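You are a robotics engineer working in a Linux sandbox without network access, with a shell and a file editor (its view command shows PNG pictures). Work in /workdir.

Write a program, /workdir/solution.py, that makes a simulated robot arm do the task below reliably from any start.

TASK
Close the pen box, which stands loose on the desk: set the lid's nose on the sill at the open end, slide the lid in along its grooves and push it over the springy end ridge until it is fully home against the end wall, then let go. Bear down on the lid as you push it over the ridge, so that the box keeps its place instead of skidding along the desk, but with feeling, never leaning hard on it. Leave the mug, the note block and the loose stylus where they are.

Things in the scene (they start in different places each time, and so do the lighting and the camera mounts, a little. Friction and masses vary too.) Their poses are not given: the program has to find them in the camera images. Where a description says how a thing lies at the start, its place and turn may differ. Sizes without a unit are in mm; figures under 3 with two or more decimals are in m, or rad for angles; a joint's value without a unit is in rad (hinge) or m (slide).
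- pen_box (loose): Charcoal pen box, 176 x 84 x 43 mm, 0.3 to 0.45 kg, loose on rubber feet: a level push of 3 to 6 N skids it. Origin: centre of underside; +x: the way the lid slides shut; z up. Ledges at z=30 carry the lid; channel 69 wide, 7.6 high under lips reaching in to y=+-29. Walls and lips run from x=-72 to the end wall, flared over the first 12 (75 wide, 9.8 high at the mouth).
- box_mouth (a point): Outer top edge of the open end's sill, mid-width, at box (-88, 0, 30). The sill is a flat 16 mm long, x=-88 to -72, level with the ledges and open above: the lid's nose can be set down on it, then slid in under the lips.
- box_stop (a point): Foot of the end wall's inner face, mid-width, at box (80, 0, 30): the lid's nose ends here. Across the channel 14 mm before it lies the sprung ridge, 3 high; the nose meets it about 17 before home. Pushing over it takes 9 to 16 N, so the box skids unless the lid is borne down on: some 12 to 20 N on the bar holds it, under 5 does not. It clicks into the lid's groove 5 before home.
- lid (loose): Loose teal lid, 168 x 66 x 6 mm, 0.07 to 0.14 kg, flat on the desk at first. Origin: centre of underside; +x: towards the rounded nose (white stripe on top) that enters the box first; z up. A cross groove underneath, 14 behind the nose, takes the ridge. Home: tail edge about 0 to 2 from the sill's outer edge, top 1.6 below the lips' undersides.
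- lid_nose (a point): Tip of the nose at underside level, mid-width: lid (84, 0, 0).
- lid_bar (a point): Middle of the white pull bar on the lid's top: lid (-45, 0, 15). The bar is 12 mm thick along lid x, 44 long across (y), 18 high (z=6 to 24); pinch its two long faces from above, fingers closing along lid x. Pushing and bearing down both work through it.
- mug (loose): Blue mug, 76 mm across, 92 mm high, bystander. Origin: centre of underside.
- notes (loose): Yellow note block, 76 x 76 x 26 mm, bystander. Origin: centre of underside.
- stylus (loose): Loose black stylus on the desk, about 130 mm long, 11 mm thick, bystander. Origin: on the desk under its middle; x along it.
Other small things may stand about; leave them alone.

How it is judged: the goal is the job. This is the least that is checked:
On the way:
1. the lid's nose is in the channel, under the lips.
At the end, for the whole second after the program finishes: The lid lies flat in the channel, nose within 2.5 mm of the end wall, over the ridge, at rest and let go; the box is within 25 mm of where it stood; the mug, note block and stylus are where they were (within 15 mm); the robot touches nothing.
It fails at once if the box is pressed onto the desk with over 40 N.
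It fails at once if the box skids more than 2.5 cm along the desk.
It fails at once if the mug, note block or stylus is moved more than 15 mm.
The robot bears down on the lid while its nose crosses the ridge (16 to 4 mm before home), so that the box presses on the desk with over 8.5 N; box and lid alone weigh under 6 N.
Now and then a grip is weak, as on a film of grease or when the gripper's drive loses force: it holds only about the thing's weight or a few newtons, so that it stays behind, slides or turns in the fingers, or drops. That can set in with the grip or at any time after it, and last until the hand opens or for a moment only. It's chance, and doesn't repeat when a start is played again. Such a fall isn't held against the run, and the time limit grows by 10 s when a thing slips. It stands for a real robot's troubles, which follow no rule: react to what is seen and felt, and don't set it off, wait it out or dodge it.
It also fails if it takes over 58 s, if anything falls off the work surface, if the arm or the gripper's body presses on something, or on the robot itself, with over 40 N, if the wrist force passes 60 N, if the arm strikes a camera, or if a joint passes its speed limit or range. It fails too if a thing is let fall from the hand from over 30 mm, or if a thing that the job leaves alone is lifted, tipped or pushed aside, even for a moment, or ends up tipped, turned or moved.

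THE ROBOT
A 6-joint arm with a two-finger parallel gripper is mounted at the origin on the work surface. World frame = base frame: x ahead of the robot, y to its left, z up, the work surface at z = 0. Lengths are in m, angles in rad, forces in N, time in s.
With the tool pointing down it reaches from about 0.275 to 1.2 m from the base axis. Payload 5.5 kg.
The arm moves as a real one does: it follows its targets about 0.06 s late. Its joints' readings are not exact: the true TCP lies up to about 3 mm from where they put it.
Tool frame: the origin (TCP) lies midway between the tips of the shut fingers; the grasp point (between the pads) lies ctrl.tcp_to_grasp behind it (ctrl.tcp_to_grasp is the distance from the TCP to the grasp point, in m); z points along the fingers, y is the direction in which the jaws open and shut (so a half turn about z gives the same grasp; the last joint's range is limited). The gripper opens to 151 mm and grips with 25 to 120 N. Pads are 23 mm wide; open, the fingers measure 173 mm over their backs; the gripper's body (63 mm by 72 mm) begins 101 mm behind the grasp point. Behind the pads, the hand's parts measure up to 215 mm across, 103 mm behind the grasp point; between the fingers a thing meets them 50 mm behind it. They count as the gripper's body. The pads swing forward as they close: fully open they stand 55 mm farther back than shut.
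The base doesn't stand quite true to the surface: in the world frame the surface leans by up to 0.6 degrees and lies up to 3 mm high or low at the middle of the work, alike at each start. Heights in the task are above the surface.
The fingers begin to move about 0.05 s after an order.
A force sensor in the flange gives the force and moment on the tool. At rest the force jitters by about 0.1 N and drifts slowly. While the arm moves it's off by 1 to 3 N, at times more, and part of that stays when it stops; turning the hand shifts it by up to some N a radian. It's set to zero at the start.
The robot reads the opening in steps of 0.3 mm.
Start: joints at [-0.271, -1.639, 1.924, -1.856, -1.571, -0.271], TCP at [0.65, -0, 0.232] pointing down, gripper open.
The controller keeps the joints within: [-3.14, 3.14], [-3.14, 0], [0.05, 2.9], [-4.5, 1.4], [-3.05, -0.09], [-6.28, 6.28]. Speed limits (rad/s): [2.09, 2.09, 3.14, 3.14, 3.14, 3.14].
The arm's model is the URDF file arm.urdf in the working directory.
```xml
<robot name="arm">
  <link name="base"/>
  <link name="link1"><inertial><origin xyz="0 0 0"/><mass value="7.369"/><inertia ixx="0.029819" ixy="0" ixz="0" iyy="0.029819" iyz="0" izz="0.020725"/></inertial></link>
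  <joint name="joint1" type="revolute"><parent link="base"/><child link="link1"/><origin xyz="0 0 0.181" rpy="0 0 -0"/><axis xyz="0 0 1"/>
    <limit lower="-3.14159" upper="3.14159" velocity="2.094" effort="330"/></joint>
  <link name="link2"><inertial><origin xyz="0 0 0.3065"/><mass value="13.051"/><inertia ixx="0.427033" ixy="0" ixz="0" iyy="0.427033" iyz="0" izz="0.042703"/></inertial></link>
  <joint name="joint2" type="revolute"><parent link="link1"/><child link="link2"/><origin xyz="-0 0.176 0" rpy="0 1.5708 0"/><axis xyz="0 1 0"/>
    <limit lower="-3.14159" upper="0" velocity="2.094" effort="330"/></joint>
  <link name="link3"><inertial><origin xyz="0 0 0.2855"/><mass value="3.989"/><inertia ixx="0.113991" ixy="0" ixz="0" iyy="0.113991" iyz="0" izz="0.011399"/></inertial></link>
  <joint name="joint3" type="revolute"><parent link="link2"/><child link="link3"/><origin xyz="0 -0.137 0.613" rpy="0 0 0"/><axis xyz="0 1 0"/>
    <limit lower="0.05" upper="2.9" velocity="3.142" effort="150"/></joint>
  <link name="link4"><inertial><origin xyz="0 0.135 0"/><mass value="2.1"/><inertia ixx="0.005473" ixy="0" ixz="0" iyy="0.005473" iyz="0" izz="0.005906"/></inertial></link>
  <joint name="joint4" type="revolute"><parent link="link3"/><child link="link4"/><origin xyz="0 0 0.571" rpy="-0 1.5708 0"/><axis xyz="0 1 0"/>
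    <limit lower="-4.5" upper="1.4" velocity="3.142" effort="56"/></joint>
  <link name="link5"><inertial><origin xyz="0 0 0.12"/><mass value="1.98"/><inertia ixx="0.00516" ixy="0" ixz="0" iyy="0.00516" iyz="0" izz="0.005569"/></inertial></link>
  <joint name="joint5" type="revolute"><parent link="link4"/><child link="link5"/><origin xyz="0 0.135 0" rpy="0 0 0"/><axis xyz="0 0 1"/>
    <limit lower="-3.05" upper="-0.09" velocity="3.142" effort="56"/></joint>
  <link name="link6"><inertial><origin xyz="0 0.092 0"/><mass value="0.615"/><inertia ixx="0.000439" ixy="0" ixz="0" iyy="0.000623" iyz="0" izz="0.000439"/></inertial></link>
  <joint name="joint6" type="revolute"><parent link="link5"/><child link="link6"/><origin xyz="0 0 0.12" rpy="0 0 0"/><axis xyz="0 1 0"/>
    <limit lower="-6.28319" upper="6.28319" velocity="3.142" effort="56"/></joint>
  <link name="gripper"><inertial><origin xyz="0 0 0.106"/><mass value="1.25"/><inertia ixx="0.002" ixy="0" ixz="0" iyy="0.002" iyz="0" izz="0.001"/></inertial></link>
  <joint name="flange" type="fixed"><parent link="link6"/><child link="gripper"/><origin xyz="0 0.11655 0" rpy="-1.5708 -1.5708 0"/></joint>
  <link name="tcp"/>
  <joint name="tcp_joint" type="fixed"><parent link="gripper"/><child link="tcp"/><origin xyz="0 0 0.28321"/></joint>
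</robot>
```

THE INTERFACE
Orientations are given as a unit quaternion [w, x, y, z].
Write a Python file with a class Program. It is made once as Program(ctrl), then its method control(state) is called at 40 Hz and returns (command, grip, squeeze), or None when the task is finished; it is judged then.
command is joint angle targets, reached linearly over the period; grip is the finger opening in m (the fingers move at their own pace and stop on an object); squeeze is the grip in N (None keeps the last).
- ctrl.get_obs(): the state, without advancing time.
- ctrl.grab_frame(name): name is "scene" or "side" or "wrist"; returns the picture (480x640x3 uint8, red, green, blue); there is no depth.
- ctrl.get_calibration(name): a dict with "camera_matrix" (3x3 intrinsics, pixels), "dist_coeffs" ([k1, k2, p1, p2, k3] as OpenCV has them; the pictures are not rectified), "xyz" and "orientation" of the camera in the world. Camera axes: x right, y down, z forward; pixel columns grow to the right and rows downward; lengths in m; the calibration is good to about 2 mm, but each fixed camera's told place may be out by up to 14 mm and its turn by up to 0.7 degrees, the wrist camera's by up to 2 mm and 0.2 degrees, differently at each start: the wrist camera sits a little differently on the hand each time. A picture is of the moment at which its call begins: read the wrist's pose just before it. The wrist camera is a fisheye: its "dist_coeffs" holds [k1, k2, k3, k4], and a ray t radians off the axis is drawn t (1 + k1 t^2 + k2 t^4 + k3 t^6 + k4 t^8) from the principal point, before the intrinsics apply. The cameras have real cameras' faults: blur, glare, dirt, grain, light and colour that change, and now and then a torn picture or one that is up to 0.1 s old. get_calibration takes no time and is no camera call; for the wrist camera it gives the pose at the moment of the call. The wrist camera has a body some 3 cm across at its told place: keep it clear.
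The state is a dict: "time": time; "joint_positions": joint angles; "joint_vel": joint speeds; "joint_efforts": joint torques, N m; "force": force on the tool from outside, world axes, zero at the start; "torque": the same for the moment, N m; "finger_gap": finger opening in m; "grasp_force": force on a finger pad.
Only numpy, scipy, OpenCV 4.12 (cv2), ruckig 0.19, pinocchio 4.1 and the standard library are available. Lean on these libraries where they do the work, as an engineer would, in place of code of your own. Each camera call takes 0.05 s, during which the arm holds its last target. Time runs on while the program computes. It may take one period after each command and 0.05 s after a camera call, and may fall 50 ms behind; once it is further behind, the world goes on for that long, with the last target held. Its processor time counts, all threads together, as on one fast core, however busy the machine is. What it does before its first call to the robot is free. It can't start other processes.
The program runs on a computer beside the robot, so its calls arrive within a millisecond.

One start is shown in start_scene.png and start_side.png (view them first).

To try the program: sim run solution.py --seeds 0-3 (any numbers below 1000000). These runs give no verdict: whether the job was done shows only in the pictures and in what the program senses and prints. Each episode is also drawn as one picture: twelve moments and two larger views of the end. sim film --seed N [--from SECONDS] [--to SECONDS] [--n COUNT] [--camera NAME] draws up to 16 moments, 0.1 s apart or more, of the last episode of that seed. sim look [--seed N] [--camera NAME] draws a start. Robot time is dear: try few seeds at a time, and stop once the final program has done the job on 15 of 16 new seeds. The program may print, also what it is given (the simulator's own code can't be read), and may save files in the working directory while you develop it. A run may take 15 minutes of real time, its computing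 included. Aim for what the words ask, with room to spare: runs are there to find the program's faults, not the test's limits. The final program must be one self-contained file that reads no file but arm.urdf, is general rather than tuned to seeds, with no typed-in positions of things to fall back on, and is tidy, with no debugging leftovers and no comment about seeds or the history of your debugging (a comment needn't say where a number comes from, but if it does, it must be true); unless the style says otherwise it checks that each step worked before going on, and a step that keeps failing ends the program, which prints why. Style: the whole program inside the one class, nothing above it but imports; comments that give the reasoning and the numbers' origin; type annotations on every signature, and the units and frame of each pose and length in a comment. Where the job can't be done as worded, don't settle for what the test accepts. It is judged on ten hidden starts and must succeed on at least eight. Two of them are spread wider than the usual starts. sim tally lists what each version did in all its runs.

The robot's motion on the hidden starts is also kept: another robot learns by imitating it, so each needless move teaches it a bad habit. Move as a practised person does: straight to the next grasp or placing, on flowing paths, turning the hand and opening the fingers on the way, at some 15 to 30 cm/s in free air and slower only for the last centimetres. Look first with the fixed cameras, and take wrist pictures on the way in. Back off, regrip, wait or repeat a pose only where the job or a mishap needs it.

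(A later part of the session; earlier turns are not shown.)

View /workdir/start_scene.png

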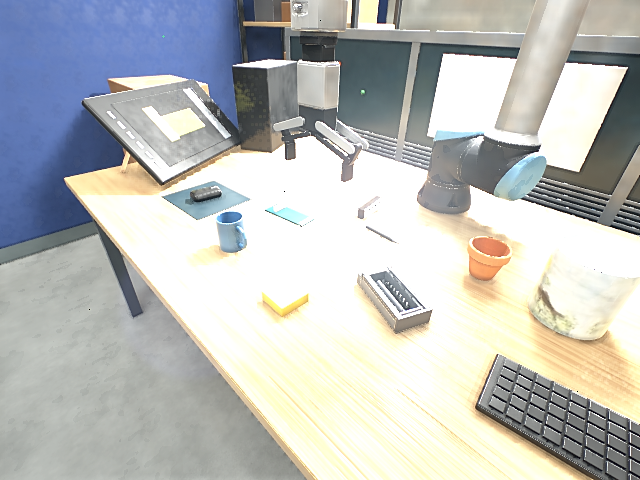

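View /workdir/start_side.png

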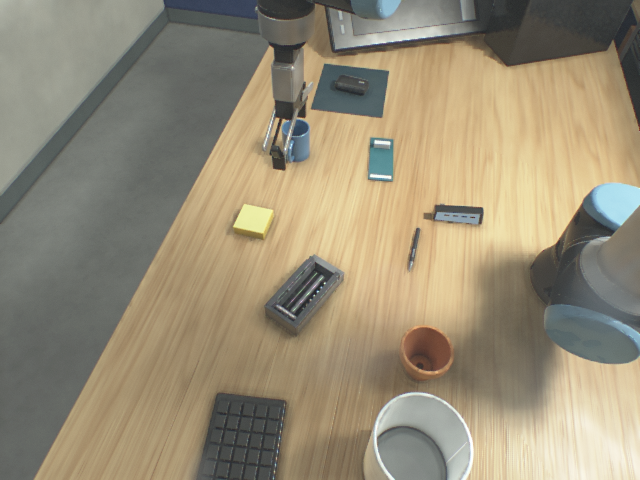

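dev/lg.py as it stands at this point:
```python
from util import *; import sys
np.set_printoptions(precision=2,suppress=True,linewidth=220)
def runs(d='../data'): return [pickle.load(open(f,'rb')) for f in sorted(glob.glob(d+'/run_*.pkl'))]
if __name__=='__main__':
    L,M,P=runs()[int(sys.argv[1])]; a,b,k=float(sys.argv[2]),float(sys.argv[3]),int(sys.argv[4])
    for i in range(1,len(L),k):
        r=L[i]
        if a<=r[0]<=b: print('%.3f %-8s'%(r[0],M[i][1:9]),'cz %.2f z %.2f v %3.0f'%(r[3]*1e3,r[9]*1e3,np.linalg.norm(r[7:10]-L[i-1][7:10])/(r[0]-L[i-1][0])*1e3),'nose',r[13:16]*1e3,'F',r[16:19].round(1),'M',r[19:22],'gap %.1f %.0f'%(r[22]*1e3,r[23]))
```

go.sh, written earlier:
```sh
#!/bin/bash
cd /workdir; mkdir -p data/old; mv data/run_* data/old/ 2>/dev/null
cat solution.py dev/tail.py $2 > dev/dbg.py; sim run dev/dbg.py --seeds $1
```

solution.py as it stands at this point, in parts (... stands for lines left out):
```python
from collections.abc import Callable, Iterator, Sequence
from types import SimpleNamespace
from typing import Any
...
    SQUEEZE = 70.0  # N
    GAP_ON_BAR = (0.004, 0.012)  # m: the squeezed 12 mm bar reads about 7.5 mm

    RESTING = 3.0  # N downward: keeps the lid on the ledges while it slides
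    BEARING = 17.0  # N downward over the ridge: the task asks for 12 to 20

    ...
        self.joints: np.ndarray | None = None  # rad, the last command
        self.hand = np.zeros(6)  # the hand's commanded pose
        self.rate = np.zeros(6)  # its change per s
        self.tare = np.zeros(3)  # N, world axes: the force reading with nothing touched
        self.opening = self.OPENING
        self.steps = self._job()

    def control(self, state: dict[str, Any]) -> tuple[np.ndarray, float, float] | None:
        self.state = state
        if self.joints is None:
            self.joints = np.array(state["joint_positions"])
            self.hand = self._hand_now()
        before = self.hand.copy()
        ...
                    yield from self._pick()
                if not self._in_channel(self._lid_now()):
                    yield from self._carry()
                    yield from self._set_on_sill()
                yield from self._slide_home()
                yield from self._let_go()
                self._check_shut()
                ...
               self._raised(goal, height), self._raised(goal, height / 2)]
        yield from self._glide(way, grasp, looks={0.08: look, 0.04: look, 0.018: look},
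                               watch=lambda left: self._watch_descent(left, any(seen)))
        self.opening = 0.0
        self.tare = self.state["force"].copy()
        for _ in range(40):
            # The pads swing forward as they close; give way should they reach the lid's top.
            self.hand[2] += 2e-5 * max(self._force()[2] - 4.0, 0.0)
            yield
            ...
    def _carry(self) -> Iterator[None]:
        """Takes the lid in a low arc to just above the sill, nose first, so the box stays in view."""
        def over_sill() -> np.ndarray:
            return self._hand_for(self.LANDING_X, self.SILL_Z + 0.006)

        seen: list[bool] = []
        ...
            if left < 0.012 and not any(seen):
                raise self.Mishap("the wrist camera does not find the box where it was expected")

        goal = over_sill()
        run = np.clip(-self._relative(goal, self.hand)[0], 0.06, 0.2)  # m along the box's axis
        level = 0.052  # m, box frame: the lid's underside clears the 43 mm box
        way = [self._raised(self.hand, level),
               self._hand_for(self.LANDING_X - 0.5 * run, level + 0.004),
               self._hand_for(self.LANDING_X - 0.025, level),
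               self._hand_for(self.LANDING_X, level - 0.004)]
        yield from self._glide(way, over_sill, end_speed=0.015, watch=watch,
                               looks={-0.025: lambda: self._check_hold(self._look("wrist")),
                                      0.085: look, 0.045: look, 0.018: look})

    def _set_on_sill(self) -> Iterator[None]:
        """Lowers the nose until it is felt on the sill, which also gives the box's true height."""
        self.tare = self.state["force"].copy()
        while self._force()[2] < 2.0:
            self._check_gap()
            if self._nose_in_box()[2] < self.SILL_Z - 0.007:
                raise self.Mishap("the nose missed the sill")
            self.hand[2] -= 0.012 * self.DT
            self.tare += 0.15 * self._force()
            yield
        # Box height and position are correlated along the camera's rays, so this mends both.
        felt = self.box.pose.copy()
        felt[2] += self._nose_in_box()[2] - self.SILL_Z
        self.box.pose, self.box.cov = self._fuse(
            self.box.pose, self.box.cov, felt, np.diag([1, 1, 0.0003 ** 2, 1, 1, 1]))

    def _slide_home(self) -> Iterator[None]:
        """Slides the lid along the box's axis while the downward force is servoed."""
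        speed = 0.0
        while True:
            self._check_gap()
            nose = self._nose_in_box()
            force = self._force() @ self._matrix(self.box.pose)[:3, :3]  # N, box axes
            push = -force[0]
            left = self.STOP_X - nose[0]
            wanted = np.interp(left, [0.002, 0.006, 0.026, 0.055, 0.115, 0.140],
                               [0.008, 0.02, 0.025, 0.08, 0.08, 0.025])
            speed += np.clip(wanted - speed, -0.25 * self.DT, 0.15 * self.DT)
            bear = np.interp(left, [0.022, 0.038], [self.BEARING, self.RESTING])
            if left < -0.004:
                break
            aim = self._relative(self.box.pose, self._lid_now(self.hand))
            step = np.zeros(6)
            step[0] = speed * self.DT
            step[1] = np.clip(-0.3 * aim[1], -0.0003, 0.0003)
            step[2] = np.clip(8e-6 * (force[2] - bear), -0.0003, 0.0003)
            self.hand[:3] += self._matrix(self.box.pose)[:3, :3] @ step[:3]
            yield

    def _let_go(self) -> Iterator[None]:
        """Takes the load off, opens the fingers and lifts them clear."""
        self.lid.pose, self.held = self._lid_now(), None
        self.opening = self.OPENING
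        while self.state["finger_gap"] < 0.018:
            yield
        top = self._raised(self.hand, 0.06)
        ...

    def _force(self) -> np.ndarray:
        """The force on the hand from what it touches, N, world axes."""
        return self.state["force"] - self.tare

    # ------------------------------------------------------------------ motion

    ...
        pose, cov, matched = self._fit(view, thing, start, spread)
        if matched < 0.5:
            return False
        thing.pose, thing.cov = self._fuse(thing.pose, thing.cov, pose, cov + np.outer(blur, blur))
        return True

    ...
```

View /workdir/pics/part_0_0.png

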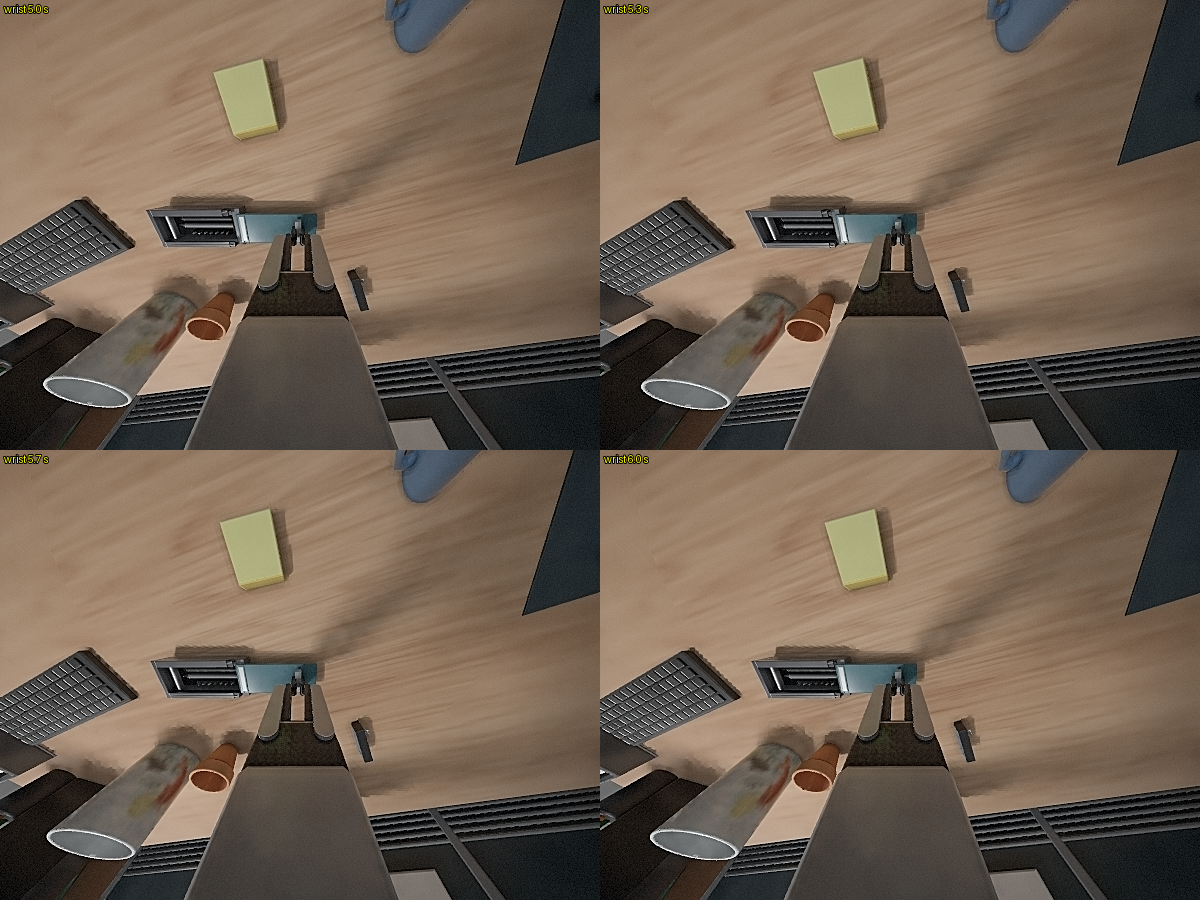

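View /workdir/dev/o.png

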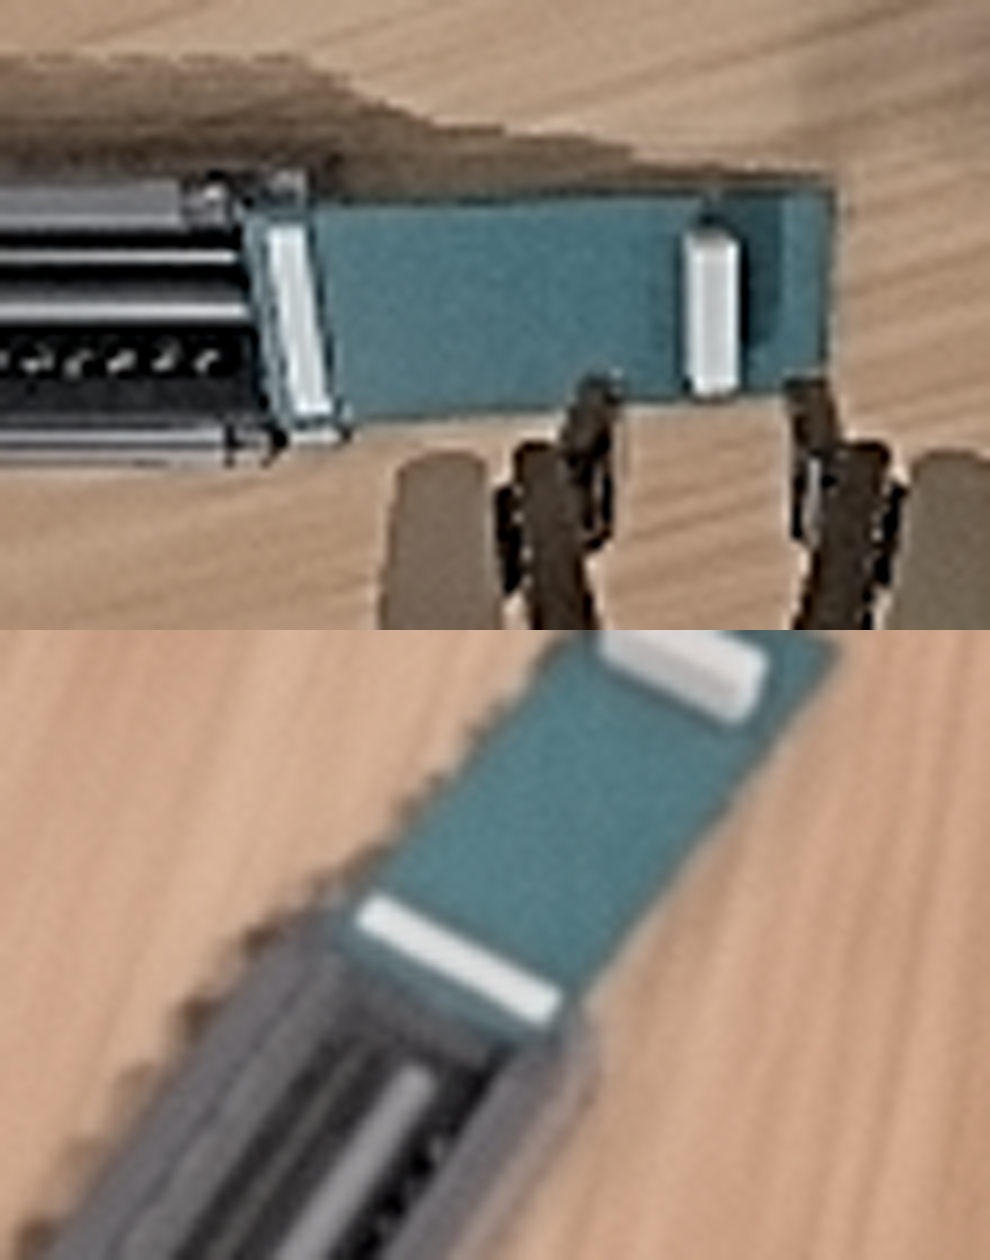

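```bash
cd /workdir; python3 - <<'E'
s=open('solution.py').read()
def rep(a,b):
    global s
    assert a in s,a
    s=s.replace(a,b)
def fn(name,nxt,new):
    global s
    a=s.index('    def '+name+'('); b=s.index('    def '+nxt+'(')
    s=s[:a]+new+'\n'+s[b:]
rep('''    RESTING = 3.0''','''    # The lid goes in nose down, or the groove under it hooks on the sill's edge.
    DIP = 0.045  # rad
    # Measured: the pads let the lid pitch by 1 rad for 17 N m, and the arm gives 1 m for 25 kN.
    PITCH_STIFFNESS, ARM_STIFFNESS = 17.0, 25e3
    SENSOR_HEIGHT = 0.41  # m: measured ratio of the sensed moment to a level force on the lid
    RESTING = 3.0''')
rep('''        self.opening = 0.0
        self.tare = self.state["force"].copy()
        for _ in range(40):
''','''        self._zero_sensor()
        for _ in range(40):
            # Briskly up to the bar, then gently, or the pads knock the lid against the desk.
            self.opening = max(min(self.opening - 0.03 * self.DT, 0.015), 0.0)
''')
rep('''        self.tare = np.zeros(3)  # N, world axes: the force reading with nothing touched
''','''        self.tare = np.zeros(6)  # N and N m, world axes: the readings with nothing touched
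        self.readings: deque[np.ndarray] = deque(maxlen=3)  # the last of them
''')
rep("from collections.abc","from collections import deque\nfrom collections.abc")
rep('''        self.state = state
''','''        self.state = state
        self.readings.append(np.r_[state["force"], state["torque"]])
''')
rep('''        return self.state["force"] - self.tare
''','''        return (self.readings[-1] - self.tare)[:3]

    def _zero_sensor(self) -> None:
        self.tare = np.mean(self.readings, axis=0)
''')
rep('''        goal = over_sill()
''','''        if self.box.cov[0, 0] > 0.005 ** 2:  # not yet seen from near: the desk's height is the best guess
            self.box.pose[2], self.box.cov[2, 2] = self.lid.pose[2], 0.002 ** 2
        goal = over_sill()
''')
rep("self.SILL_Z + 0.006)","self.SILL_Z + 0.005, self.DIP)")
rep('''self._hand_for(self.LANDING_X - 0.5 * run, level + 0.004),
               self._hand_for(self.LANDING_X - 0.025, level),
               self._hand_for(self.LANDING_X, level - 0.004)]''','''self._hand_for(self.LANDING_X - 0.5 * run, level + 0.004, 0.0),
               self._hand_for(self.LANDING_X - 0.025, level, self.DIP),
               self._hand_for(self.LANDING_X, level - 0.004, self.DIP)]''')
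fn('_hand_for','_force','''    def _hand_for(self, nose_x: float, nose_z: float, dip: float) -> np.ndarray:
        """The hand's pose that holds the lid in line with the box, dipped by dip (rad), with its
        nose at (nose_x, 0, nose_z), m, box frame."""
        nose = self._compose(self.box.pose, [nose_x, 0, nose_z, 0, dip, 0])
        lid = self._compose(nose, np.r_[-self.NOSE, 0, 0, 0])
        return self._near(self._compose(lid, self._relative(self.held, np.zeros(6))))
''')
fn('_set_on_sill','_slide_home','''    def _set_on_sill(self) -> Iterator[None]:
        """Lowers the nose until it is felt on the sill, which also gives the box's true height."""
        self._zero_sensor()
        while (load := np.mean(self.readings, axis=0)[2] - self.tare[2]) < 1.6:
            self._check_gap()
            if self._nose_in_box()[2] < self.SILL_Z - 0.011:
                raise self.Mishap("the nose missed the sill")
            self.hand[2] -= 0.014 * self.DT
            yield
        give = (load + 0.3) * (self.NOSE[0] - self.BAR_X) ** 2 / self.PITCH_STIFFNESS  # m
        # Box height and position are correlated along the camera's rays, so this mends both.
        felt = self.box.pose.copy()
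        felt[2] += self._nose_in_box()[2] + give - self.SILL_Z
        self.box.pose, self.box.cov = self._fuse(
            self.box.pose, self.box.cov, felt, np.diag([1, 1, 0.0005 ** 2, 1, 1, 1]))
''')
fn('_slide_home','_let_go','''    def _slide_home(self) -> Iterator[None]:
        """Slides the lid along the box's axis while the downward force is servoed."""
        x, _, z = self._place(self._relative(self.box.pose, self._lid_now(self.hand)), self.NOSE)
        speed, astray = 0.0, None
        while True:
            self._check_gap()
            left = self.STOP_X - self._nose_in_box()[0]  # m to go
            wrench = (self.readings[-1] - self.tare).reshape(2, 3) @ self._matrix(self.box.pose)[:3, :3]
            down = wrench[0, 2]
            lever = max(left - 0.039, 0.0)  # m from the bar to the sill's edge
            push = (wrench[1, 1] + lever * down) / self.SENSOR_HEIGHT
            if left > 0.035 and push > 4.0:
                raise self.Mishap("the lid jammed on its way in")
            if left < -0.004:
                break
            wanted = np.interp(left, [0.002, 0.006, 0.026, 0.055, 0.110, 0.138],
                               [0.008, 0.02, 0.025, 0.08, 0.08, 0.03])
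            speed += np.clip(wanted - speed, -0.25 * self.DT, 0.2 * self.DT)
            x += speed * self.DT
            bear = np.interp(left, [0.024, 0.040, 0.1, 0.14], [self.BEARING, self.RESTING, self.RESTING, 2.0])
            give = lever ** 2 / self.PITCH_STIFFNESS + 1 / self.ARM_STIFFNESS  # m/N
            z += np.clip(0.2 * min(give, 2e-4) * (down - bear), -0.0003, 0.0003)
            z = np.clip(z, self.SILL_Z - 0.010, self.SILL_Z + 0.002)
            target = self._hand_for(x, z, np.interp(x, [-0.062, -0.030], [self.DIP, 0.0]))
            astray = self.hand - target if astray is None else 0.8 * astray
            self.hand = target + astray
            yield
''')
rep('''        thing.pose, thing.cov = self._fuse(thing.pose, thing.cov, pose, cov + np.outer(blur, blur))''','''        # Blur and glare make a thing look up to 2 % too large or small, hence too near or far.
        depth = np.r_[0.012 * (pose[:3] - view.xyz), 0, 0, 0]
        thing.pose, thing.cov = self._fuse(thing.pose, thing.cov, pose,
                                           cov + np.outer(blur, blur) + np.outer(depth, depth))''')
open('solution.py','w').write(s)
E
dev/go.sh 0-1 | grep -v "^      "; cd dev;  python3 lg.py 0 2.5 3.4 1; python3 lg.py 0 4.7 7.8 3; python3 lg.py 0 7.8 10.3 1
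```

```text
seed 0: ran (12.35 s, 0.4 s of it while the program computed)
  peaks (forces smoothed over 0.04 s; joint_speed as a share of its limit): {'wrist_N': 28.05, 'joint_speed': 0.31}
  printed:
    0.00 _pick lid [ 611.3 -127.5    0.     0.     0.   111.5] box [553.8 182.5   0.    0.    0.  434. ] held None nose [-215.5  -89.6    0. ]
    3.08 _carry lid [ 616.5 -134.     0.5   -0.    -0.   111.8] box [553.8 182.5   0.5   0.    0.  434. ] held [ 45.   -0.  -10.3   0.   -0.    0. ] nose [-220.7  -96.5    0.2]
    5.08 _set_on_sill lid [ 616.5 -134.     0.5   -0.    -0.   111.8] box [558.4 178.4  -1.3  -0.    0.  434.1] held [45.1 -1.4 -8.1 -0.  -0.1  0. ] nose [-81.    0.4  35.7]
    5.35 _slide_home lid [ 616.5 -134.     0.5   -0.    -0.   111.8] box [558.7 175.5   2.2  -0.    0.  434.1] held [45.1 -1.4 -8.1 -0.  -0.1  0. ] nose [-78.3   1.2  28.4]
    9.82 _let_go lid [559.5 175.6  31.   -0.1   0.   74.1] box [558.7 175.5   2.2  -0.    0.  434.1] held None nose [84.2 -0.8 28.7]
    The box is closed.
    11.00  lid [559.5 175.6  31.   -0.1   0.   74.1] box [558.7 175.5   2.2  -0.    0.  434.1] held None nose [84.2 -0.8 28.7]
seed 1: ran (14.55 s, 0.9 s of it while the program computed)
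  peaks (forces smoothed over 0.04 s; joint_speed as a share of its limit): {'wrist_N': 23.4, 'joint_speed': 0.25}
  printed:
    0.00 _pick lid [ 522.5 -273.7    0.     0.     0.    78. ] box [593.8 227.5   0.    0.    0.  455.5] held None nose [-412.    93.7    0. ]
    4.12 _carry lid [ 511.6 -273.8   -0.4   -0.     0.    78. ] box [593.8 227.5  -0.4   0.    0.  455.5] held [ 45.    0.  -10.4  -0.    0.    0. ] nose [-411.4  104.3    0.2]
    6.50 _set_on_sill lid [ 511.6 -273.8   -0.4   -0.     0.    78. ] box [588.6 227.3   0.8   0.   -0.  456.7] held [ 45.1  -0.6 -10.6  -0.   -0.1   0.1] nose [-80.8   0.3  35.3]
    7.20 _slide_home lid [ 511.6 -273.8   -0.4   -0.     0.    78. ] box [587.7 229.   -1.3   0.   -0.  456.7] held [ 45.1  -0.6 -10.6  -0.   -0.1   0.1] nose [-82.7  -0.6  27.8]
    12.03 _let_go lid [589.3 229.3  26.5  -0.1   0.2  96.6] box [587.7 229.   -1.3   0.   -0.  456.7] held None nose [84.  -1.7 27.5]
    The box is closed.
    13.20  lid [589.3 229.3  26.5  -0.1   0.2  96.6] box [587.7 229.   -1.3   0.   -0.  456.7] held None nose [84.  -1.7 27.5]
seed 0 drawn, picture: /workdir/pics/film_25_0.png
seed 1 drawn, picture: /workdir/pics/film_25_1.png
2 run
2.500 pick     cz 151.43 z 161.68 v 258 nose [-412.01   93.68    0.  ] F [ 0.7 -0.2  0.5] M [ 0.01  0.05 -0.  ] gap 36.0 0
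2.525 pick     cz 147.54 z 158.23 v 259 nose [-412.01   93.68    0.  ] F [0.8 1.1 1.7] M [0.01 0.05 0.  ] gap 36.0 0
2.550 pick     cz 143.48 z 154.64 v 258 nose [-412.01   93.68    0.  ] F [ 0.3  0.5 -0.2] M [0.   0.06 0.  ] gap 36.0 0
2.575 pick     cz 139.26 z 150.89 v 258 nose [-412.01   93.68    0.  ] F [1.1 0.5 0.1] M [0.01 0.06 0.  ] gap 36.0 0
2.600 pick     cz 134.88 z 146.98 v 260 nose [-412.01   93.68    0.  ] F [0.4 1.2 0.9] M [0.01 0.06 0.  ] gap 36.0 0
2.625 pick     cz 130.36 z 142.91 v 258 nose [-412.01   93.68    0.  ] F [0.4 0.5 1.9] M [ 0.01  0.08 -0.01] gap 36.0 0
2.650 pick     cz 125.71 z 138.66 v 258 nose [-412.01   93.68    0.  ] F [-0.2  0.1  1.7] M [ 0.01  0.11 -0.01] gap 36.0 0
2.675 pick     cz 120.96 z 134.32 v 254 nose [-412.01   93.68    0.  ] F [-0.8 -0.2  1.7] M [ 0.02  0.14 -0.  ] gap 36.0 0
2.700 pick     cz 116.13 z 129.76 v 253 nose [-412.01   93.68    0.  ] F [-1.8  0.4  1.6] M [0.03 0.16 0.  ] gap 36.0 0
2.725 pick     cz 111.23 z 125.13 v 247 nose [-412.01   93.68    0.  ] F [-2.5  0.1  1. ] M [ 0.04  0.18 -0.01] gap 36.0 0
2.750 pick     cz 106.29 z 120.29 v 245 nose [-412.01   93.68    0.  ] F [-1.6  0.3  1.9] M [0.03 0.19 0.  ] gap 36.0 0
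2.775 pick     cz 101.34 z 115.45 v 234 nose [-412.01   93.68    0.  ] F [-1.3  1.4  1.8] M [ 0.04  0.2  -0.01] gap 36.0 0
2.800 pick     cz 96.41 z 110.58 v 228 nose [-412.01   93.68    0.  ] F [-1.5  0.9  1.6] M [ 0.04  0.2  -0.  ] gap 36.0 0
2.825 pick     cz 91.53 z 105.56 v 226 nose [-412.01   93.68    0.  ] F [-1.5  0.6  0.9] M [ 0.03  0.2  -0.  ] gap 36.0 0
2.850 pick     cz 82.03 z 100.57 v 218 nose [-412.01   93.68    0.  ] F [-1.3 -0.1  0.4] M [ 0.02  0.19 -0.  ] gap 36.0 0
2.875 pick     cz 72.94 z 95.50 v 217 nose [-411.58  104.6    -0.58] F [1.4 2.2 2.1] M [ 0.27 -0.12 -0.  ] gap 36.0 0
2.950 pick     cz 68.57 z 81.08 v 198 nose [-411.58  104.6    -0.58] F [ 1.8  4.2 -1.3] M [ 0.58 -0.48 -0.01] gap 36.0 0
2.975 pick     cz 64.34 z 77.82 v 138 nose [-411.58  104.6    -0.58] F [ 0.3 -1.3  8.2] M [-0.59 -0.09 -0.  ] gap 36.0 0
3.000 pick     cz 60.26 z 73.20 v 193 nose [-411.58  104.6    -0.58] F [-2.2  0.2 -0.3] M [-0.23  0.24 -0.01] gap 36.0 0
3.025 pick     cz 56.32 z 68.37 v 201 nose [-411.58  104.6    -0.58] F [-1.4 -0.6 -0.6] M [-0.08  0.1   0.  ] gap 36.0 0
3.050 pick     cz 52.55 z 63.73 v 193 nose [-411.58  104.6    -0.58] F [-1.6  0.3 -1.6] M [ 0.    0.04 -0.  ] gap 36.0 0
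3.075 pick     cz 45.47 z 59.50 v 177 nose [-411.58  104.6    -0.58] F [-1.   0.9 -1. ] M [ 0.02  0.04 -0.01] gap 36.0 0
3.100 pick     cz 39.01 z 55.38 v 172 nose [-411.24  104.71   -0.86] F [0.2 1.3 0.9] M [ 0.13 -0.13 -0.01] gap 36.0 0
3.175 pick     cz 36.02 z 44.74 v 148 nose [-411.24  104.71   -0.86] F [ 1.2  2.7 -1.2] M [ 0.52 -0.35 -0.01] gap 36.0 0
3.200 pick     cz 33.17 z 42.25 v 101 nose [-411.24  104.71   -0.86] F [-0.2 -2.5  5. ] M [-0.39  0.06 -0.  ] gap 36.0 0
3.225 pick     cz 30.49 z 39.11 v 128 nose [-411.24  104.71   -0.86] F [-0.5 -0.7 -0.9] M [-0.05  0.15  0.  ] gap 36.0 0
3.250 pick     cz 27.97 z 35.76 v 136 nose [-411.24  104.71   -0.86] F [ 0.5  0.1 -1.9] M [ 0.05  0.04 -0.  ] gap 36.0 0
3.275 pick     cz 23.41 z 32.68 v 125 nose [-411.24  104.71   -0.86] F [ 0.1  0.3 -1.2] M [ 0.05  0.01 -0.01] gap 36.0 0
3.300 pick     cz 19.53 z 29.81 v 116 nose [-411.04  104.57   -0.45] F [-0.1  1.8  0.4] M [ 0.17 -0.06 -0.01] gap 36.0 0
3.375 pick     cz 17.84 z 22.93 v  93 nose [-411.04  104.57   -0.45] F [ 0.7  2.8 -0.9] M [ 0.38 -0.18  0.  ] gap 36.0 0
3.400 pick     cz 16.32 z 21.48 v  59 nose [-411.04  104.57   -0.45] F [-0.8 -0.9  3.9] M [-0.23  0.06 -0.  ] gap 36.0 0
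4.750 carry    cz 53.94 z 49.33 v 244 nose [-372.84   87.28   38.73] F [-0.4 -0.5  1. ] M [ 0.03  0.13 -0.  ] gap 5.8 73
4.825 carry    cz 57.57 z 54.26 v 252 nose [-356.85   80.36   43.61] F [ 0.3 -0.  -0.7] M [ 0.02  0.07 -0.  ] gap 5.8 73
4.900 carry    cz 60.20 z 57.79 v 255 nose [-340.21   73.28   47.1 ] F [ 0.1  0.3 -0.3] M [ 0.01  0.03 -0.01] gap 5.8 73
4.975 carry    cz 62.10 z 60.35 v 253 nose [-323.53   66.18   49.59] F [-0.9  0.3  0.7] M [ 0.01  0.03 -0.  ] gap 5.8 73
5.050 carry    cz 63.48 z 62.22 v 253 nose [-306.73   59.06   51.4 ] F [-0.5  1.3 -0.6] M [ 0.    0.03 -0.  ] gap 5.8 73
5.125 carry    cz 64.44 z 63.56 v 254 nose [-289.92   52.02   52.64] F [-0.7 -1.   0.2] M [-0.    0.03  0.  ] gap 5.8 73
5.200 carry    cz 65.10 z 64.46 v 255 nose [-273.08   45.1    53.43] F [ 0.3 -0.  -0.2] M [-0.01  0.03  0.  ] gap 5.8 73
5.275 carry    cz 65.55 z 65.14 v 254 nose [-256.24   38.18   53.97] F [-0.8 -1.1 -1.1] M [0.   0.02 0.  ] gap 5.8 73
5.350 carry    cz 65.88 z 65.51 v 256 nose [-239.21   31.55   54.18] F [-1.7 -0.1 -0.4] M [-0.02  0.03 -0.01] gap 5.8 73
5.425 carry    cz 66.21 z 65.84 v 255 nose [-222.14   25.05   54.29] F [-0.4 -0.4 -2. ] M [-0.02  0.03 -0.01] gap 5.8 73
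5.500 carry    cz 66.53 z 66.22 v 255 nose [-204.96   18.82   54.38] F [-0.7 -0.6 -0.5] M [-0.05 -0.01  0.01] gap 5.8 73
5.575 carry    cz 66.83 z 66.48 v 244 nose [-187.96   13.26   54.29] F [ 0.5 -2.3 -0.5] M [-0.08 -0.06  0.  ] gap 5.8 73
5.650 carry    cz 67.08 z 66.84 v 225 nose [-171.94    8.45   54.2 ] F [ 0.8 -2.1 -1.9] M [-0.08 -0.09  0.01] gap 5.8 73
5.775 carry    cz 67.35 z 67.16 v 193 nose [-151.69    1.1    53.63] F [-4.   1.9 -0.7] M [0.46 0.78 0.01] gap 5.8 73
5.850 carry    cz 67.34 z 67.33 v 211 nose [-137.61   -0.72   53.06] F [ 1.4 -1.3 -0.7] M [-0.14 -0.29 -0.01] gap 5.8 73
5.925 carry    cz 66.77 z 67.25 v 178 nose [-120.76   -1.55   52.07] F [-1.9  0.3 -1.6] M [0.06 0.49 0.02] gap 5.8 73
6.050 carry    cz 65.84 z 66.68 v 145 nose [-102.99   -0.84   50.61] F [ 1.3 -1.8  1.1] M [-0.07 -0.44  0.01] gap 5.8 73
6.125 carry    cz 63.05 z 65.64 v 104 nose [-94.21  -0.33  49.24] F [ 1.8 -1.  -0.3] M [ 0.01 -0.27  0.01] gap 5.8 73
6.250 carry    cz 58.44 z 62.17 v  49 nose [-84.84   0.14  45.09] F [-0.1 -1.6  2.6] M [-0.19  0.14  0.  ] gap 5.8 73
6.325 carry    cz 55.23 z 58.32 v  59 nose [-81.69   0.15  41.19] F [ 1.5 -0.4 -1.1] M [ 0.   -0.29  0.02] gap 5.8 73
6.400 carry    cz 53.18 z 54.99 v  39 nose [-80.74   0.28  37.87] F [ 1.3 -0.7 -0.1] M [-0.02 -0.17  0.01] gap 5.8 73
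6.475 carry    cz 52.09 z 52.95 v  21 nose [-80.69   0.26  35.82] F [ 0.6 -1.5 -0.8] M [ 0.   -0.14  0.01] gap 5.8 73
6.550 set_on_s cz 51.04 z 51.81 v  12 nose [-80.82   0.21  34.68] F [ 0.4 -0.1  0.8] M [-0.01 -0.12  0.02] gap 5.8 73
6.625 set_on_s cz 49.99 z 50.83 v  15 nose [-80.86   0.16  33.69] F [ 0.4 -0.3  0.7] M [-0.02 -0.12  0.01] gap 5.8 73
6.700 set_on_s cz 48.94 z 49.80 v  15 nose [-80.88   0.16  32.66] F [-0.3  0.7  0.9] M [-0.01 -0.12  0.01] gap 5.8 73
6.775 set_on_s cz 47.89 z 48.77 v  14 nose [-80.86   0.14  31.63] F [0.2 0.4 0.7] M [-0.01 -0.12  0.01] gap 5.8 73
6.850 set_on_s cz 46.84 z 47.78 v  13 nose [-80.92   0.07  30.64] F [0.6 0.2 0.5] M [-0.01 -0.13  0.02] gap 5.8 73
6.925 set_on_s cz 45.79 z 46.69 v  12 nose [-80.86   0.12  29.55] F [0.5 0.3 0.5] M [-0.01 -0.13  0.02] gap 5.8 73
7.000 set_on_s cz 44.74 z 45.61 v  16 nose [-80.87   0.17  28.47] F [ 0.2 -0.1  0.8] M [-0.02 -0.12  0.02] gap 5.8 73
7.075 set_on_s cz 43.69 z 44.62 v  16 nose [-80.9    0.09  27.47] F [-0.   0.1  1.1] M [-0.01 -0.12  0.01] gap 5.8 73
7.150 set_on_s cz 42.64 z 43.52 v  14 nose [-80.9    0.12  26.38] F [0.1 0.4 1.6] M [ 0.02 -0.15  0.02] gap 5.8 73
7.225 slide_ho cz 42.29 z 42.61 v  11 nose [-82.69  -0.69  27.53] F [-0.8  0.5  2. ] M [ 0.03 -0.17  0.02] gap 5.8 73
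7.300 slide_ho cz 42.32 z 42.29 v  10 nose [-82.37  -0.58  27.2 ] F [-1.4  0.6  2.1] M [-0.03 -0.08 -0.  ] gap 5.8 73
7.375 slide_ho cz 42.39 z 42.36 v  25 nose [-80.83  -0.37  27.27] F [-1.   0.8  2.6] M [ 0.   -0.1   0.01] gap 5.8 73
7.450 slide_ho cz 42.43 z 42.42 v  29 nose [-78.59  -0.21  27.33] F [-0.5  0.5  2.4] M [ 0.02 -0.17  0.  ] gap 5.8 73
7.525 slide_ho cz 42.47 z 42.49 v  30 nose [-76.3   -0.14  27.4 ] F [-0.5  1.1  1.8] M [ 0.01 -0.16  0.01] gap 5.8 73
7.600 slide_ho cz 42.47 z 42.51 v  30 nose [-73.99  -0.12  27.42] F [-0.4  0.3  1.8] M [ 0.01 -0.16  0.01] gap 5.8 73
7.675 slide_ho cz 42.45 z 42.47 v  33 nose [-71.7   -0.03  27.39] F [-1.2  0.1  1.9] M [ 0.01 -0.16  0.01] gap 5.8 73
7.750 slide_ho cz 42.49 z 42.48 v  29 nose [-69.5   -0.05  27.4 ] F [-1.5  0.4  2.7] M [ 0.   -0.14  0.01] gap 5.8 73
7.800 slide_ho cz 42.55 z 42.49 v  31 nose [-67.97  -0.03  27.4 ] F [-0.8  0.6  2.9] M [ 0.   -0.14  0.01] gap 5.8 73
7.825 slide_ho cz 42.58 z 42.51 v  29 nose [-67.24  -0.05  27.43] F [0.1 0.5 2.7] M [ 0.   -0.14  0.  ] gap 5.8 73
7.850 slide_ho cz 42.57 z 42.54 v  31 nose [-66.48  -0.02  27.45] F [-0.1  0.7  1.8] M [ 0.   -0.13  0.01] gap 5.8 73
7.875 slide_ho cz 42.55 z 42.59 v  31 nose [-65.7   -0.04  27.5 ] F [-0.5  0.1  1.5] M [ 0.01 -0.14  0.01] gap 5.8 73
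7.900 slide_ho cz 42.54 z 42.61 v  30 nose [-64.95  -0.04  27.52] F [-0.7  0.4  1.8] M [ 0.01 -0.14  0.01] gap 5.8 73
7.925 slide_ho cz 42.54 z 42.60 v  29 nose [-64.22  -0.05  27.51] F [-1.1  0.7  1.9] M [ 0.01 -0.14  0.  ] gap 5.8 73
7.950 slide_ho cz 42.43 z 42.60 v  30 nose [-63.48  -0.03  27.51] F [-0.9 -0.3  2.2] M [ 0.01 -0.13  0.  ] gap 5.8 73
7.975 slide_ho cz 42.30 z 42.59 v  30 nose [-62.74  -0.07  27.51] F [-0.6 -0.3  2.2] M [-0.01 -0.17  0.01] gap 5.8 73
8.000 slide_ho cz 42.19 z 42.54 v  33 nose [-61.92  -0.06  27.52] F [-0.2  0.3  2.5] M [ 0.01 -0.18  0.01] gap 5.8 73
8.025 slide_ho cz 42.05 z 42.48 v  29 nose [-61.18  -0.08  27.54] F [0.1 0.4 2. ] M [ 0.01 -0.16  0.  ] gap 5.8 73
8.050 slide_ho cz 41.90 z 42.32 v  30 nose [-60.43  -0.02  27.51] F [0.1 0.7 1.6] M [ 0.02 -0.15  0.  ] gap 5.8 73
8.075 slide_ho cz 41.78 z 42.20 v  30 nose [-59.67  -0.03  27.52] F [0.  0.8 2.2] M [ 0.   -0.14  0.02] gap 5.8 73
8.100 slide_ho cz 41.65 z 42.08 v  30 nose [-58.91  -0.03  27.54] F [-0.5  0.7  2.4] M [ 0.01 -0.13  0.01] gap 5.8 73
8.125 slide_ho cz 41.52 z 41.95 v  29 nose [-58.18  -0.04  27.54] F [-0.7 -0.2  2. ] M [ 0.01 -0.12  0.01] gap 5.8 73
8.150 slide_ho cz 41.38 z 41.79 v  29 nose [-57.45  -0.02  27.52] F [-0.7  0.   2.2] M [-0.   -0.12  0.01] gap 5.8 73
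8.175 slide_ho cz 41.24 z 41.69 v  30 nose [-56.7   -0.05  27.55] F [-0.4  0.2  2.2] M [ 0.01 -0.12  0.01] gap 5.8 73
8.200 slide_ho cz 41.07 z 41.53 v  30 nose [-55.96  -0.02  27.52] F [0.2 0.  1.4] M [ 0.01 -0.11  0.01] gap 5.8 73
8.225 slide_ho cz 40.89 z 41.44 v  29 nose [-55.21  -0.09  27.58] F [-0.3  0.6  1.6] M [ 0.01 -0.1   0.02] gap 5.8 73
8.250 slide_ho cz 40.71 z 41.23 v  34 nose [-54.37  -0.03  27.52] F [-0.2  1.   1.7] M [ 0.02 -0.1   0.01] gap 5.8 73
8.275 slide_ho cz 40.53 z 41.07 v  35 nose [-53.49  -0.01  27.51] F [-0.6  1.2  2. ] M [ 0.02 -0.09  0.  ] gap 5.8 73
8.300 slide_ho cz 40.37 z 40.93 v  33 nose [-52.66  -0.09  27.53] F [-0.5  0.9  2.7] M [ 0.01 -0.08 -0.  ] gap 5.8 73
8.325 slide_ho cz 40.18 z 40.74 v  36 nose [-51.75  -0.09  27.5 ] F [-0.5  0.6  2.1] M [ 0.01 -0.08  0.01] gap 5.8 73
8.350 slide_ho cz 39.97 z 40.57 v  39 nose [-50.77  -0.09  27.51] F [-0.9  0.9  1.9] M [ 0.02 -0.07  0.  ] gap 5.8 73
8.375 slide_ho cz 39.80 z 40.39 v  41 nose [-49.75  -0.06  27.51] F [-0.9  0.7  2.9] M [ 0.01 -0.08  0.01] gap 5.8 73
8.400 slide_ho cz 39.59 z 40.17 v  41 nose [-48.73  -0.03  27.48] F [-0.7 -0.   2.2] M [ 0.01 -0.08  0.01] gap 5.8 73
8.425 slide_ho cz 39.35 z 40.01 v  42 nose [-47.67  -0.07  27.51] F [-0.8  0.6  1.8] M [ 0.02 -0.07  0.  ] gap 5.8 73
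8.450 slide_ho cz 39.08 z 39.84 v  45 nose [-46.54  -0.08  27.54] F [-0.5 -0.1  1.3] M [ 0.02 -0.06  0.01] gap 5.8 73
8.475 slide_ho cz 38.80 z 39.59 v  47 nose [-45.37  -0.05  27.51] F [-0.6  0.2  1.3] M [ 0.02 -0.05  0.01] gap 5.8 73
8.500 slide_ho cz 38.54 z 39.34 v  50 nose [-44.13  -0.06  27.48] F [-0.8  0.1  2.1] M [ 0.01 -0.05  0.  ] gap 5.8 73
8.525 slide_ho cz 38.25 z 39.10 v  49 nose [-42.9   -0.07  27.46] F [-0.5  0.7  1.7] M [ 0.02 -0.05  0.01] gap 5.8 73
8.550 slide_ho cz 37.98 z 38.82 v  53 nose [-41.58  -0.08  27.43] F [-0.2  0.6  2.3] M [ 0.01 -0.04  0.01] gap 5.8 73
8.575 slide_ho cz 37.66 z 38.51 v  55 nose [-40.21  -0.03  27.36] F [-0.8  0.1  1.6] M [ 0.03 -0.05  0.  ] gap 5.8 73
8.600 slide_ho cz 37.34 z 38.29 v  58 nose [-38.76  -0.08  27.4 ] F [0.3 0.8 1.7] M [ 0.02 -0.04  0.  ] gap 5.8 73
8.625 slide_ho cz 37.06 z 38.01 v  58 nose [-37.31  -0.13  27.39] F [-0.4  0.2  3.3] M [0.04 0.07 0.01] gap 5.8 73
8.650 slide_ho cz 36.79 z 37.69 v  64 nose [-35.71  -0.11  27.35] F [-1.   0.7  3.6] M [0.02 0.09 0.01] gap 5.8 73
8.675 slide_ho cz 36.65 z 37.42 v  63 nose [-34.15  -0.19  27.36] F [-1.5  0.8  3.4] M [0.03 0.12 0.  ] gap 5.8 73
8.700 slide_ho cz 36.70 z 37.19 v  67 nose [-32.45  -0.2   27.43] F [-1.7  0.5  3.9] M [0.03 0.17 0.  ] gap 5.8 73
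8.725 slide_ho cz 36.75 z 37.00 v  69 nose [-30.73  -0.25  27.49] F [-2.1  0.2  4.1] M [0.03 0.26 0.01] gap 5.8 74
8.750 slide_ho cz 36.83 z 36.89 v  69 nose [-28.99  -0.29  27.51] F [-2.1 -0.1  4.7] M [0.03 0.27 0.01] gap 5.8 74
8.775 slide_ho cz 36.88 z 36.96 v  75 nose [-27.1   -0.35  27.62] F [-1.6  0.1  4.1] M [0.02 0.22 0.01] gap 5.8 74
8.800 slide_ho cz 36.94 z 36.98 v  78 nose [-25.17  -0.33  27.65] F [-1.7  0.4  4.2] M [0.02 0.18 0.01] gap 5.8 74
8.825 slide_ho cz 37.00 z 37.06 v  78 nose [-23.22  -0.37  27.72] F [-2.2  0.5  4.4] M [0.02 0.16 0.  ] gap 5.8 74
8.850 slide_ho cz 37.06 z 37.14 v  84 nose [-21.12  -0.3   27.81] F [-1.7  0.2  4.6] M [0.01 0.16 0.01] gap 5.8 74
8.875 slide_ho cz 37.12 z 37.22 v  81 nose [-19.1   -0.36  27.88] F [-1.5  0.7  4.4] M [0.02 0.16 0.01] gap 5.8 74
8.900 slide_ho cz 37.14 z 37.27 v  80 nose [-17.11  -0.32  27.93] F [-1.5  1.   3.5] M [0.03 0.16 0.  ] gap 5.8 73
8.925 slide_ho cz 37.16 z 37.34 v  81 nose [-15.07  -0.3   28.  ] F [-0.8  1.2  3.4] M [0.03 0.16 0.01] gap 5.8 73
8.950 slide_ho cz 37.17 z 37.36 v  81 nose [-13.05  -0.29  28.01] F [-0.9  0.8  3.2] M [0.03 0.16 0.01] gap 5.8 73
8.975 slide_ho cz 37.18 z 37.42 v  80 nose [-11.04  -0.28  28.08] F [-1.2  1.1  3.4] M [0.03 0.17 0.02] gap 5.8 73
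9.000 slide_ho cz 37.21 z 37.38 v  82 nose [-8.99 -0.25 28.05] F [-1.4  0.5  3.6] M [0.03 0.19 0.  ] gap 5.8 73
9.025 slide_ho cz 37.23 z 37.42 v  79 nose [-7.01 -0.29 28.08] F [-1.9  0.5  3.5] M [ 0.04  0.21 -0.  ] gap 5.8 74
9.050 slide_ho cz 37.25 z 37.44 v  79 nose [-5.03 -0.3  28.1 ] F [-1.3 -0.5  3.8] M [0.03 0.22 0.01] gap 5.8 74
9.075 slide_ho cz 37.28 z 37.46 v  80 nose [-3.03 -0.3  28.12] F [-1.7  0.6  4. ] M [0.03 0.22 0.  ] gap 5.8 74
9.100 slide_ho cz 37.31 z 37.47 v  80 nose [-1.04 -0.27 28.12] F [-1.8  0.6  4.1] M [ 0.03  0.23 -0.  ] gap 5.8 74
9.125 slide_ho cz 37.36 z 37.55 v  80 nose [ 0.94 -0.33 28.2 ] F [-1.   0.9  4.7] M [ 0.02  0.24 -0.  ] gap 5.8 74
9.150 slide_ho cz 37.41 z 37.53 v  80 nose [ 2.95 -0.29 28.18] F [-1.3  0.1  4.9] M [0.02 0.25 0.  ] gap 5.8 74
9.175 slide_ho cz 37.44 z 37.56 v  81 nose [ 4.97 -0.27 28.22] F [-1.1 -0.1  4.1] M [0.03 0.24 0.  ] gap 5.8 74
9.200 slide_ho cz 37.47 z 37.60 v  80 nose [ 6.97 -0.29 28.26] F [-0.8 -0.2  4.5] M [0.02 0.23 0.01] gap 5.8 73
9.225 slide_ho cz 37.49 z 37.68 v  80 nose [ 8.98 -0.27 28.33] F [-0.8 -0.6  3.8] M [0.02 0.22 0.02] gap 5.8 73
9.250 slide_ho cz 37.50 z 37.63 v  80 nose [10.98 -0.23 28.28] F [-0.6 -0.3  3.7] M [0.03 0.22 0.  ] gap 5.8 73
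9.275 slide_ho cz 37.50 z 37.64 v  80 nose [12.98 -0.23 28.29] F [-0.3  0.6  3. ] M [0.04 0.22 0.01] gap 5.8 73
9.300 slide_ho cz 37.51 z 37.71 v  80 nose [14.99 -0.25 28.36] F [-0.1 -0.1  3.4] M [0.03 0.22 0.02] gap 5.8 73
9.325 slide_ho cz 37.52 z 37.69 v  80 nose [16.98 -0.24 28.34] F [-0.6  0.8  3.6] M [0.03 0.24 0.02] gap 5.8 73
9.350 slide_ho cz 37.53 z 37.67 v  82 nose [19.04 -0.21 28.33] F [-1.4  0.8  3.5] M [0.03 0.25 0.01] gap 5.8 73
9.375 slide_ho cz 37.53 z 37.70 v  79 nose [21.   -0.21 28.35] F [-2.   1.1  3.2] M [0.03 0.25 0.  ] gap 5.8 73
9.400 slide_ho cz 37.52 z 37.68 v  80 nose [23.01 -0.2  28.34] F [-0.6  0.8  2.4] M [0.04 0.24 0.01] gap 5.8 73
9.425 slide_ho cz 37.52 z 37.70 v  80 nose [25.   -0.2  28.34] F [-0.7  0.6  2.9] M [0.03 0.25 0.01] gap 5.8 73
9.450 slide_ho cz 37.53 z 37.70 v  81 nose [27.02 -0.2  28.34] F [-0.7  0.6  3.2] M [0.03 0.26 0.  ] gap 5.8 73
9.475 slide_ho cz 37.53 z 37.73 v  80 nose [29.02 -0.22 28.38] F [-1.1  0.5  3.1] M [0.03 0.25 0.01] gap 5.8 73
9.500 slide_ho cz 37.53 z 37.69 v  77 nose [30.95 -0.2  28.34] F [-0.7  0.4  2.8] M [0.03 0.23 0.01] gap 5.8 73
9.525 slide_ho cz 37.53 z 37.72 v  76 nose [32.84 -0.24 28.37] F [-0.4  0.9  2.9] M [0.03 0.21 0.02] gap 5.8 73
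9.550 slide_ho cz 37.53 z 37.69 v  73 nose [34.65 -0.19 28.34] F [ 0.1 -0.   3.4] M [0.03 0.21 0.01] gap 5.8 73
9.575 slide_ho cz 37.54 z 37.70 v  70 nose [36.4  -0.16 28.34] F [0.3 0.1 3.9] M [0.02 0.21 0.01] gap 5.8 73
9.600 slide_ho cz 37.54 z 37.69 v  64 nose [38.01 -0.16 28.34] F [0.1 0.4 3.3] M [0.03 0.2  0.02] gap 5.8 73
9.625 slide_ho cz 37.55 z 37.69 v  62 nose [39.55 -0.15 28.34] F [-1.   0.5  3.5] M [0.02 0.2  0.01] gap 5.8 73
9.650 slide_ho cz 37.54 z 37.65 v  58 nose [41.01 -0.13 28.3 ] F [-1.   0.1  2.9] M [0.03 0.19 0.01] gap 5.8 73
9.675 slide_ho cz 37.52 z 37.63 v  54 nose [42.36 -0.11 28.28] F [-0.5 -0.3  2.3] M [0.03 0.18 0.01] gap 5.8 73
9.700 slide_ho cz 37.49 z 37.66 v  53 nose [43.69 -0.14 28.31] F [-0.5 -0.   3.2] M [0.03 0.19 0.02] gap 5.8 73
9.725 slide_ho cz 37.46 z 37.69 v  49 nose [44.92 -0.18 28.34] F [-1.   0.1  2.9] M [0.03 0.22 0.01] gap 5.8 73
9.750 slide_ho cz 37.42 z 37.65 v  47 nose [46.08 -0.14 28.29] F [-0.5  0.6  4.1] M [0.04 0.24 0.01] gap 5.8 73
9.775 slide_ho cz 37.38 z 37.64 v  44 nose [47.19 -0.16 28.28] F [-1.   1.2  4.1] M [0.03 0.29 0.01] gap 5.8 73
9.800 slide_ho cz 37.34 z 37.65 v  39 nose [48.16 -0.22 28.29] F [-1.4  1.   4.9] M [0.05 0.32 0.01] gap 5.8 73
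9.825 slide_ho cz 37.29 z 37.61 v  40 nose [49.16 -0.25 28.25] F [-1.   0.5  4.7] M [0.06 0.35 0.01] gap 5.8 74
9.850 slide_ho cz 37.24 z 37.59 v  39 nose [50.13 -0.24 28.23] F [-1.3  0.9  5. ] M [0.06 0.39 0.01] gap 5.8 74
9.875 slide_ho cz 37.18 z 37.61 v  36 nose [51.02 -0.28 28.24] F [-1.3  0.7  5.4] M [0.07 0.43 0.  ] gap 5.8 74
9.900 slide_ho cz 37.12 z 37.62 v  31 nose [51.8  -0.37 28.24] F [-1.5  1.   5.6] M [0.08 0.48 0.01] gap 5.8 74
9.925 slide_ho cz 37.06 z 37.56 v  32 nose [52.6  -0.38 28.18] F [-1.5  1.   6.3] M [0.09 0.54 0.01] gap 5.8 74
9.950 slide_ho cz 36.99 z 37.56 v  30 nose [53.33 -0.46 28.17] F [-1.8  0.9  6.6] M [ 0.1  0.6 -0. ] gap 5.8 74
9.975 slide_ho cz 36.93 z 37.53 v  28 nose [54.04 -0.48 28.14] F [-1.9  0.9  7.1] M [0.11 0.66 0.  ] gap 5.8 74
10.000 slide_ho cz 36.86 z 37.52 v  26 nose [54.7  -0.54 28.12] F [-2.   0.4  7.9] M [0.12 0.72 0.01] gap 5.8 74
10.025 slide_ho cz 36.80 z 37.53 v  26 nose [55.34 -0.64 28.13] F [-2.4  0.6  8.8] M [0.14 0.79 0.  ] gap 5.8 74
10.050 slide_ho cz 36.75 z 37.50 v  24 nose [55.94 -0.7  28.1 ] F [-2.3  0.  10.1] M [ 0.13  0.85 -0.  ] gap 5.8 74
10.075 slide_ho cz 36.70 z 37.49 v  24 nose [56.54 -0.72 28.08] F [-2.8  0.1 10.3] M [ 0.14  0.9  -0.  ] gap 5.8 74
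10.100 slide_ho cz 36.64 z 37.50 v  24 nose [57.12 -0.84 28.09] F [-2.7  0.2 10.5] M [0.14 0.95 0.  ] gap 5.8 75
10.125 slide_ho cz 36.60 z 37.50 v  24 nose [57.72 -0.87 28.08] F [-2.8  0.4 11.7] M [0.14 0.99 0.  ] gap 5.8 75
10.150 slide_ho cz 36.56 z 37.46 v  23 nose [58.3  -0.9  28.04] F [-3.   0.3 12.3] M [ 0.14  1.03 -0.  ] gap 5.8 75
10.175 slide_ho cz 36.53 z 37.43 v  23 nose [58.88 -0.91 28.  ] F [-2.8  0.1 12.4] M [0.13 1.05 0.  ] gap 5.8 75
10.200 slide_ho cz 36.49 z 37.49 v  23 nose [59.45 -1.04 28.06] F [-3.1 -0.1 12.7] M [0.13 1.07 0.  ] gap 5.8 75
10.225 slide_ho cz 36.46 z 37.43 v  24 nose [60.06 -1.05 28.  ] F [-3.4  0.2 12.4] M [ 0.13  1.1  -0.  ] gap 5.8 75
10.250 slide_ho cz 36.42 z 37.40 v  25 nose [60.68 -1.08 27.97] F [-3.3  0.3 12.8] M [ 0.13  1.12 -0.  ] gap 5.8 75
10.275 slide_ho cz 36.40 z 37.41 v  17 nose [61.11 -1.09 27.95] F [-9.3  1.1 13.8] M [ 0.38  3.29 -0.02] gap 5.8 75
10.300 slide_ho cz 36.38 z 37.47 v  14 nose [61.45 -1.2  27.94] F [-10.2   0.7  15. ] M [ 0.4   3.64 -0.  ] gap 5.8 75
```

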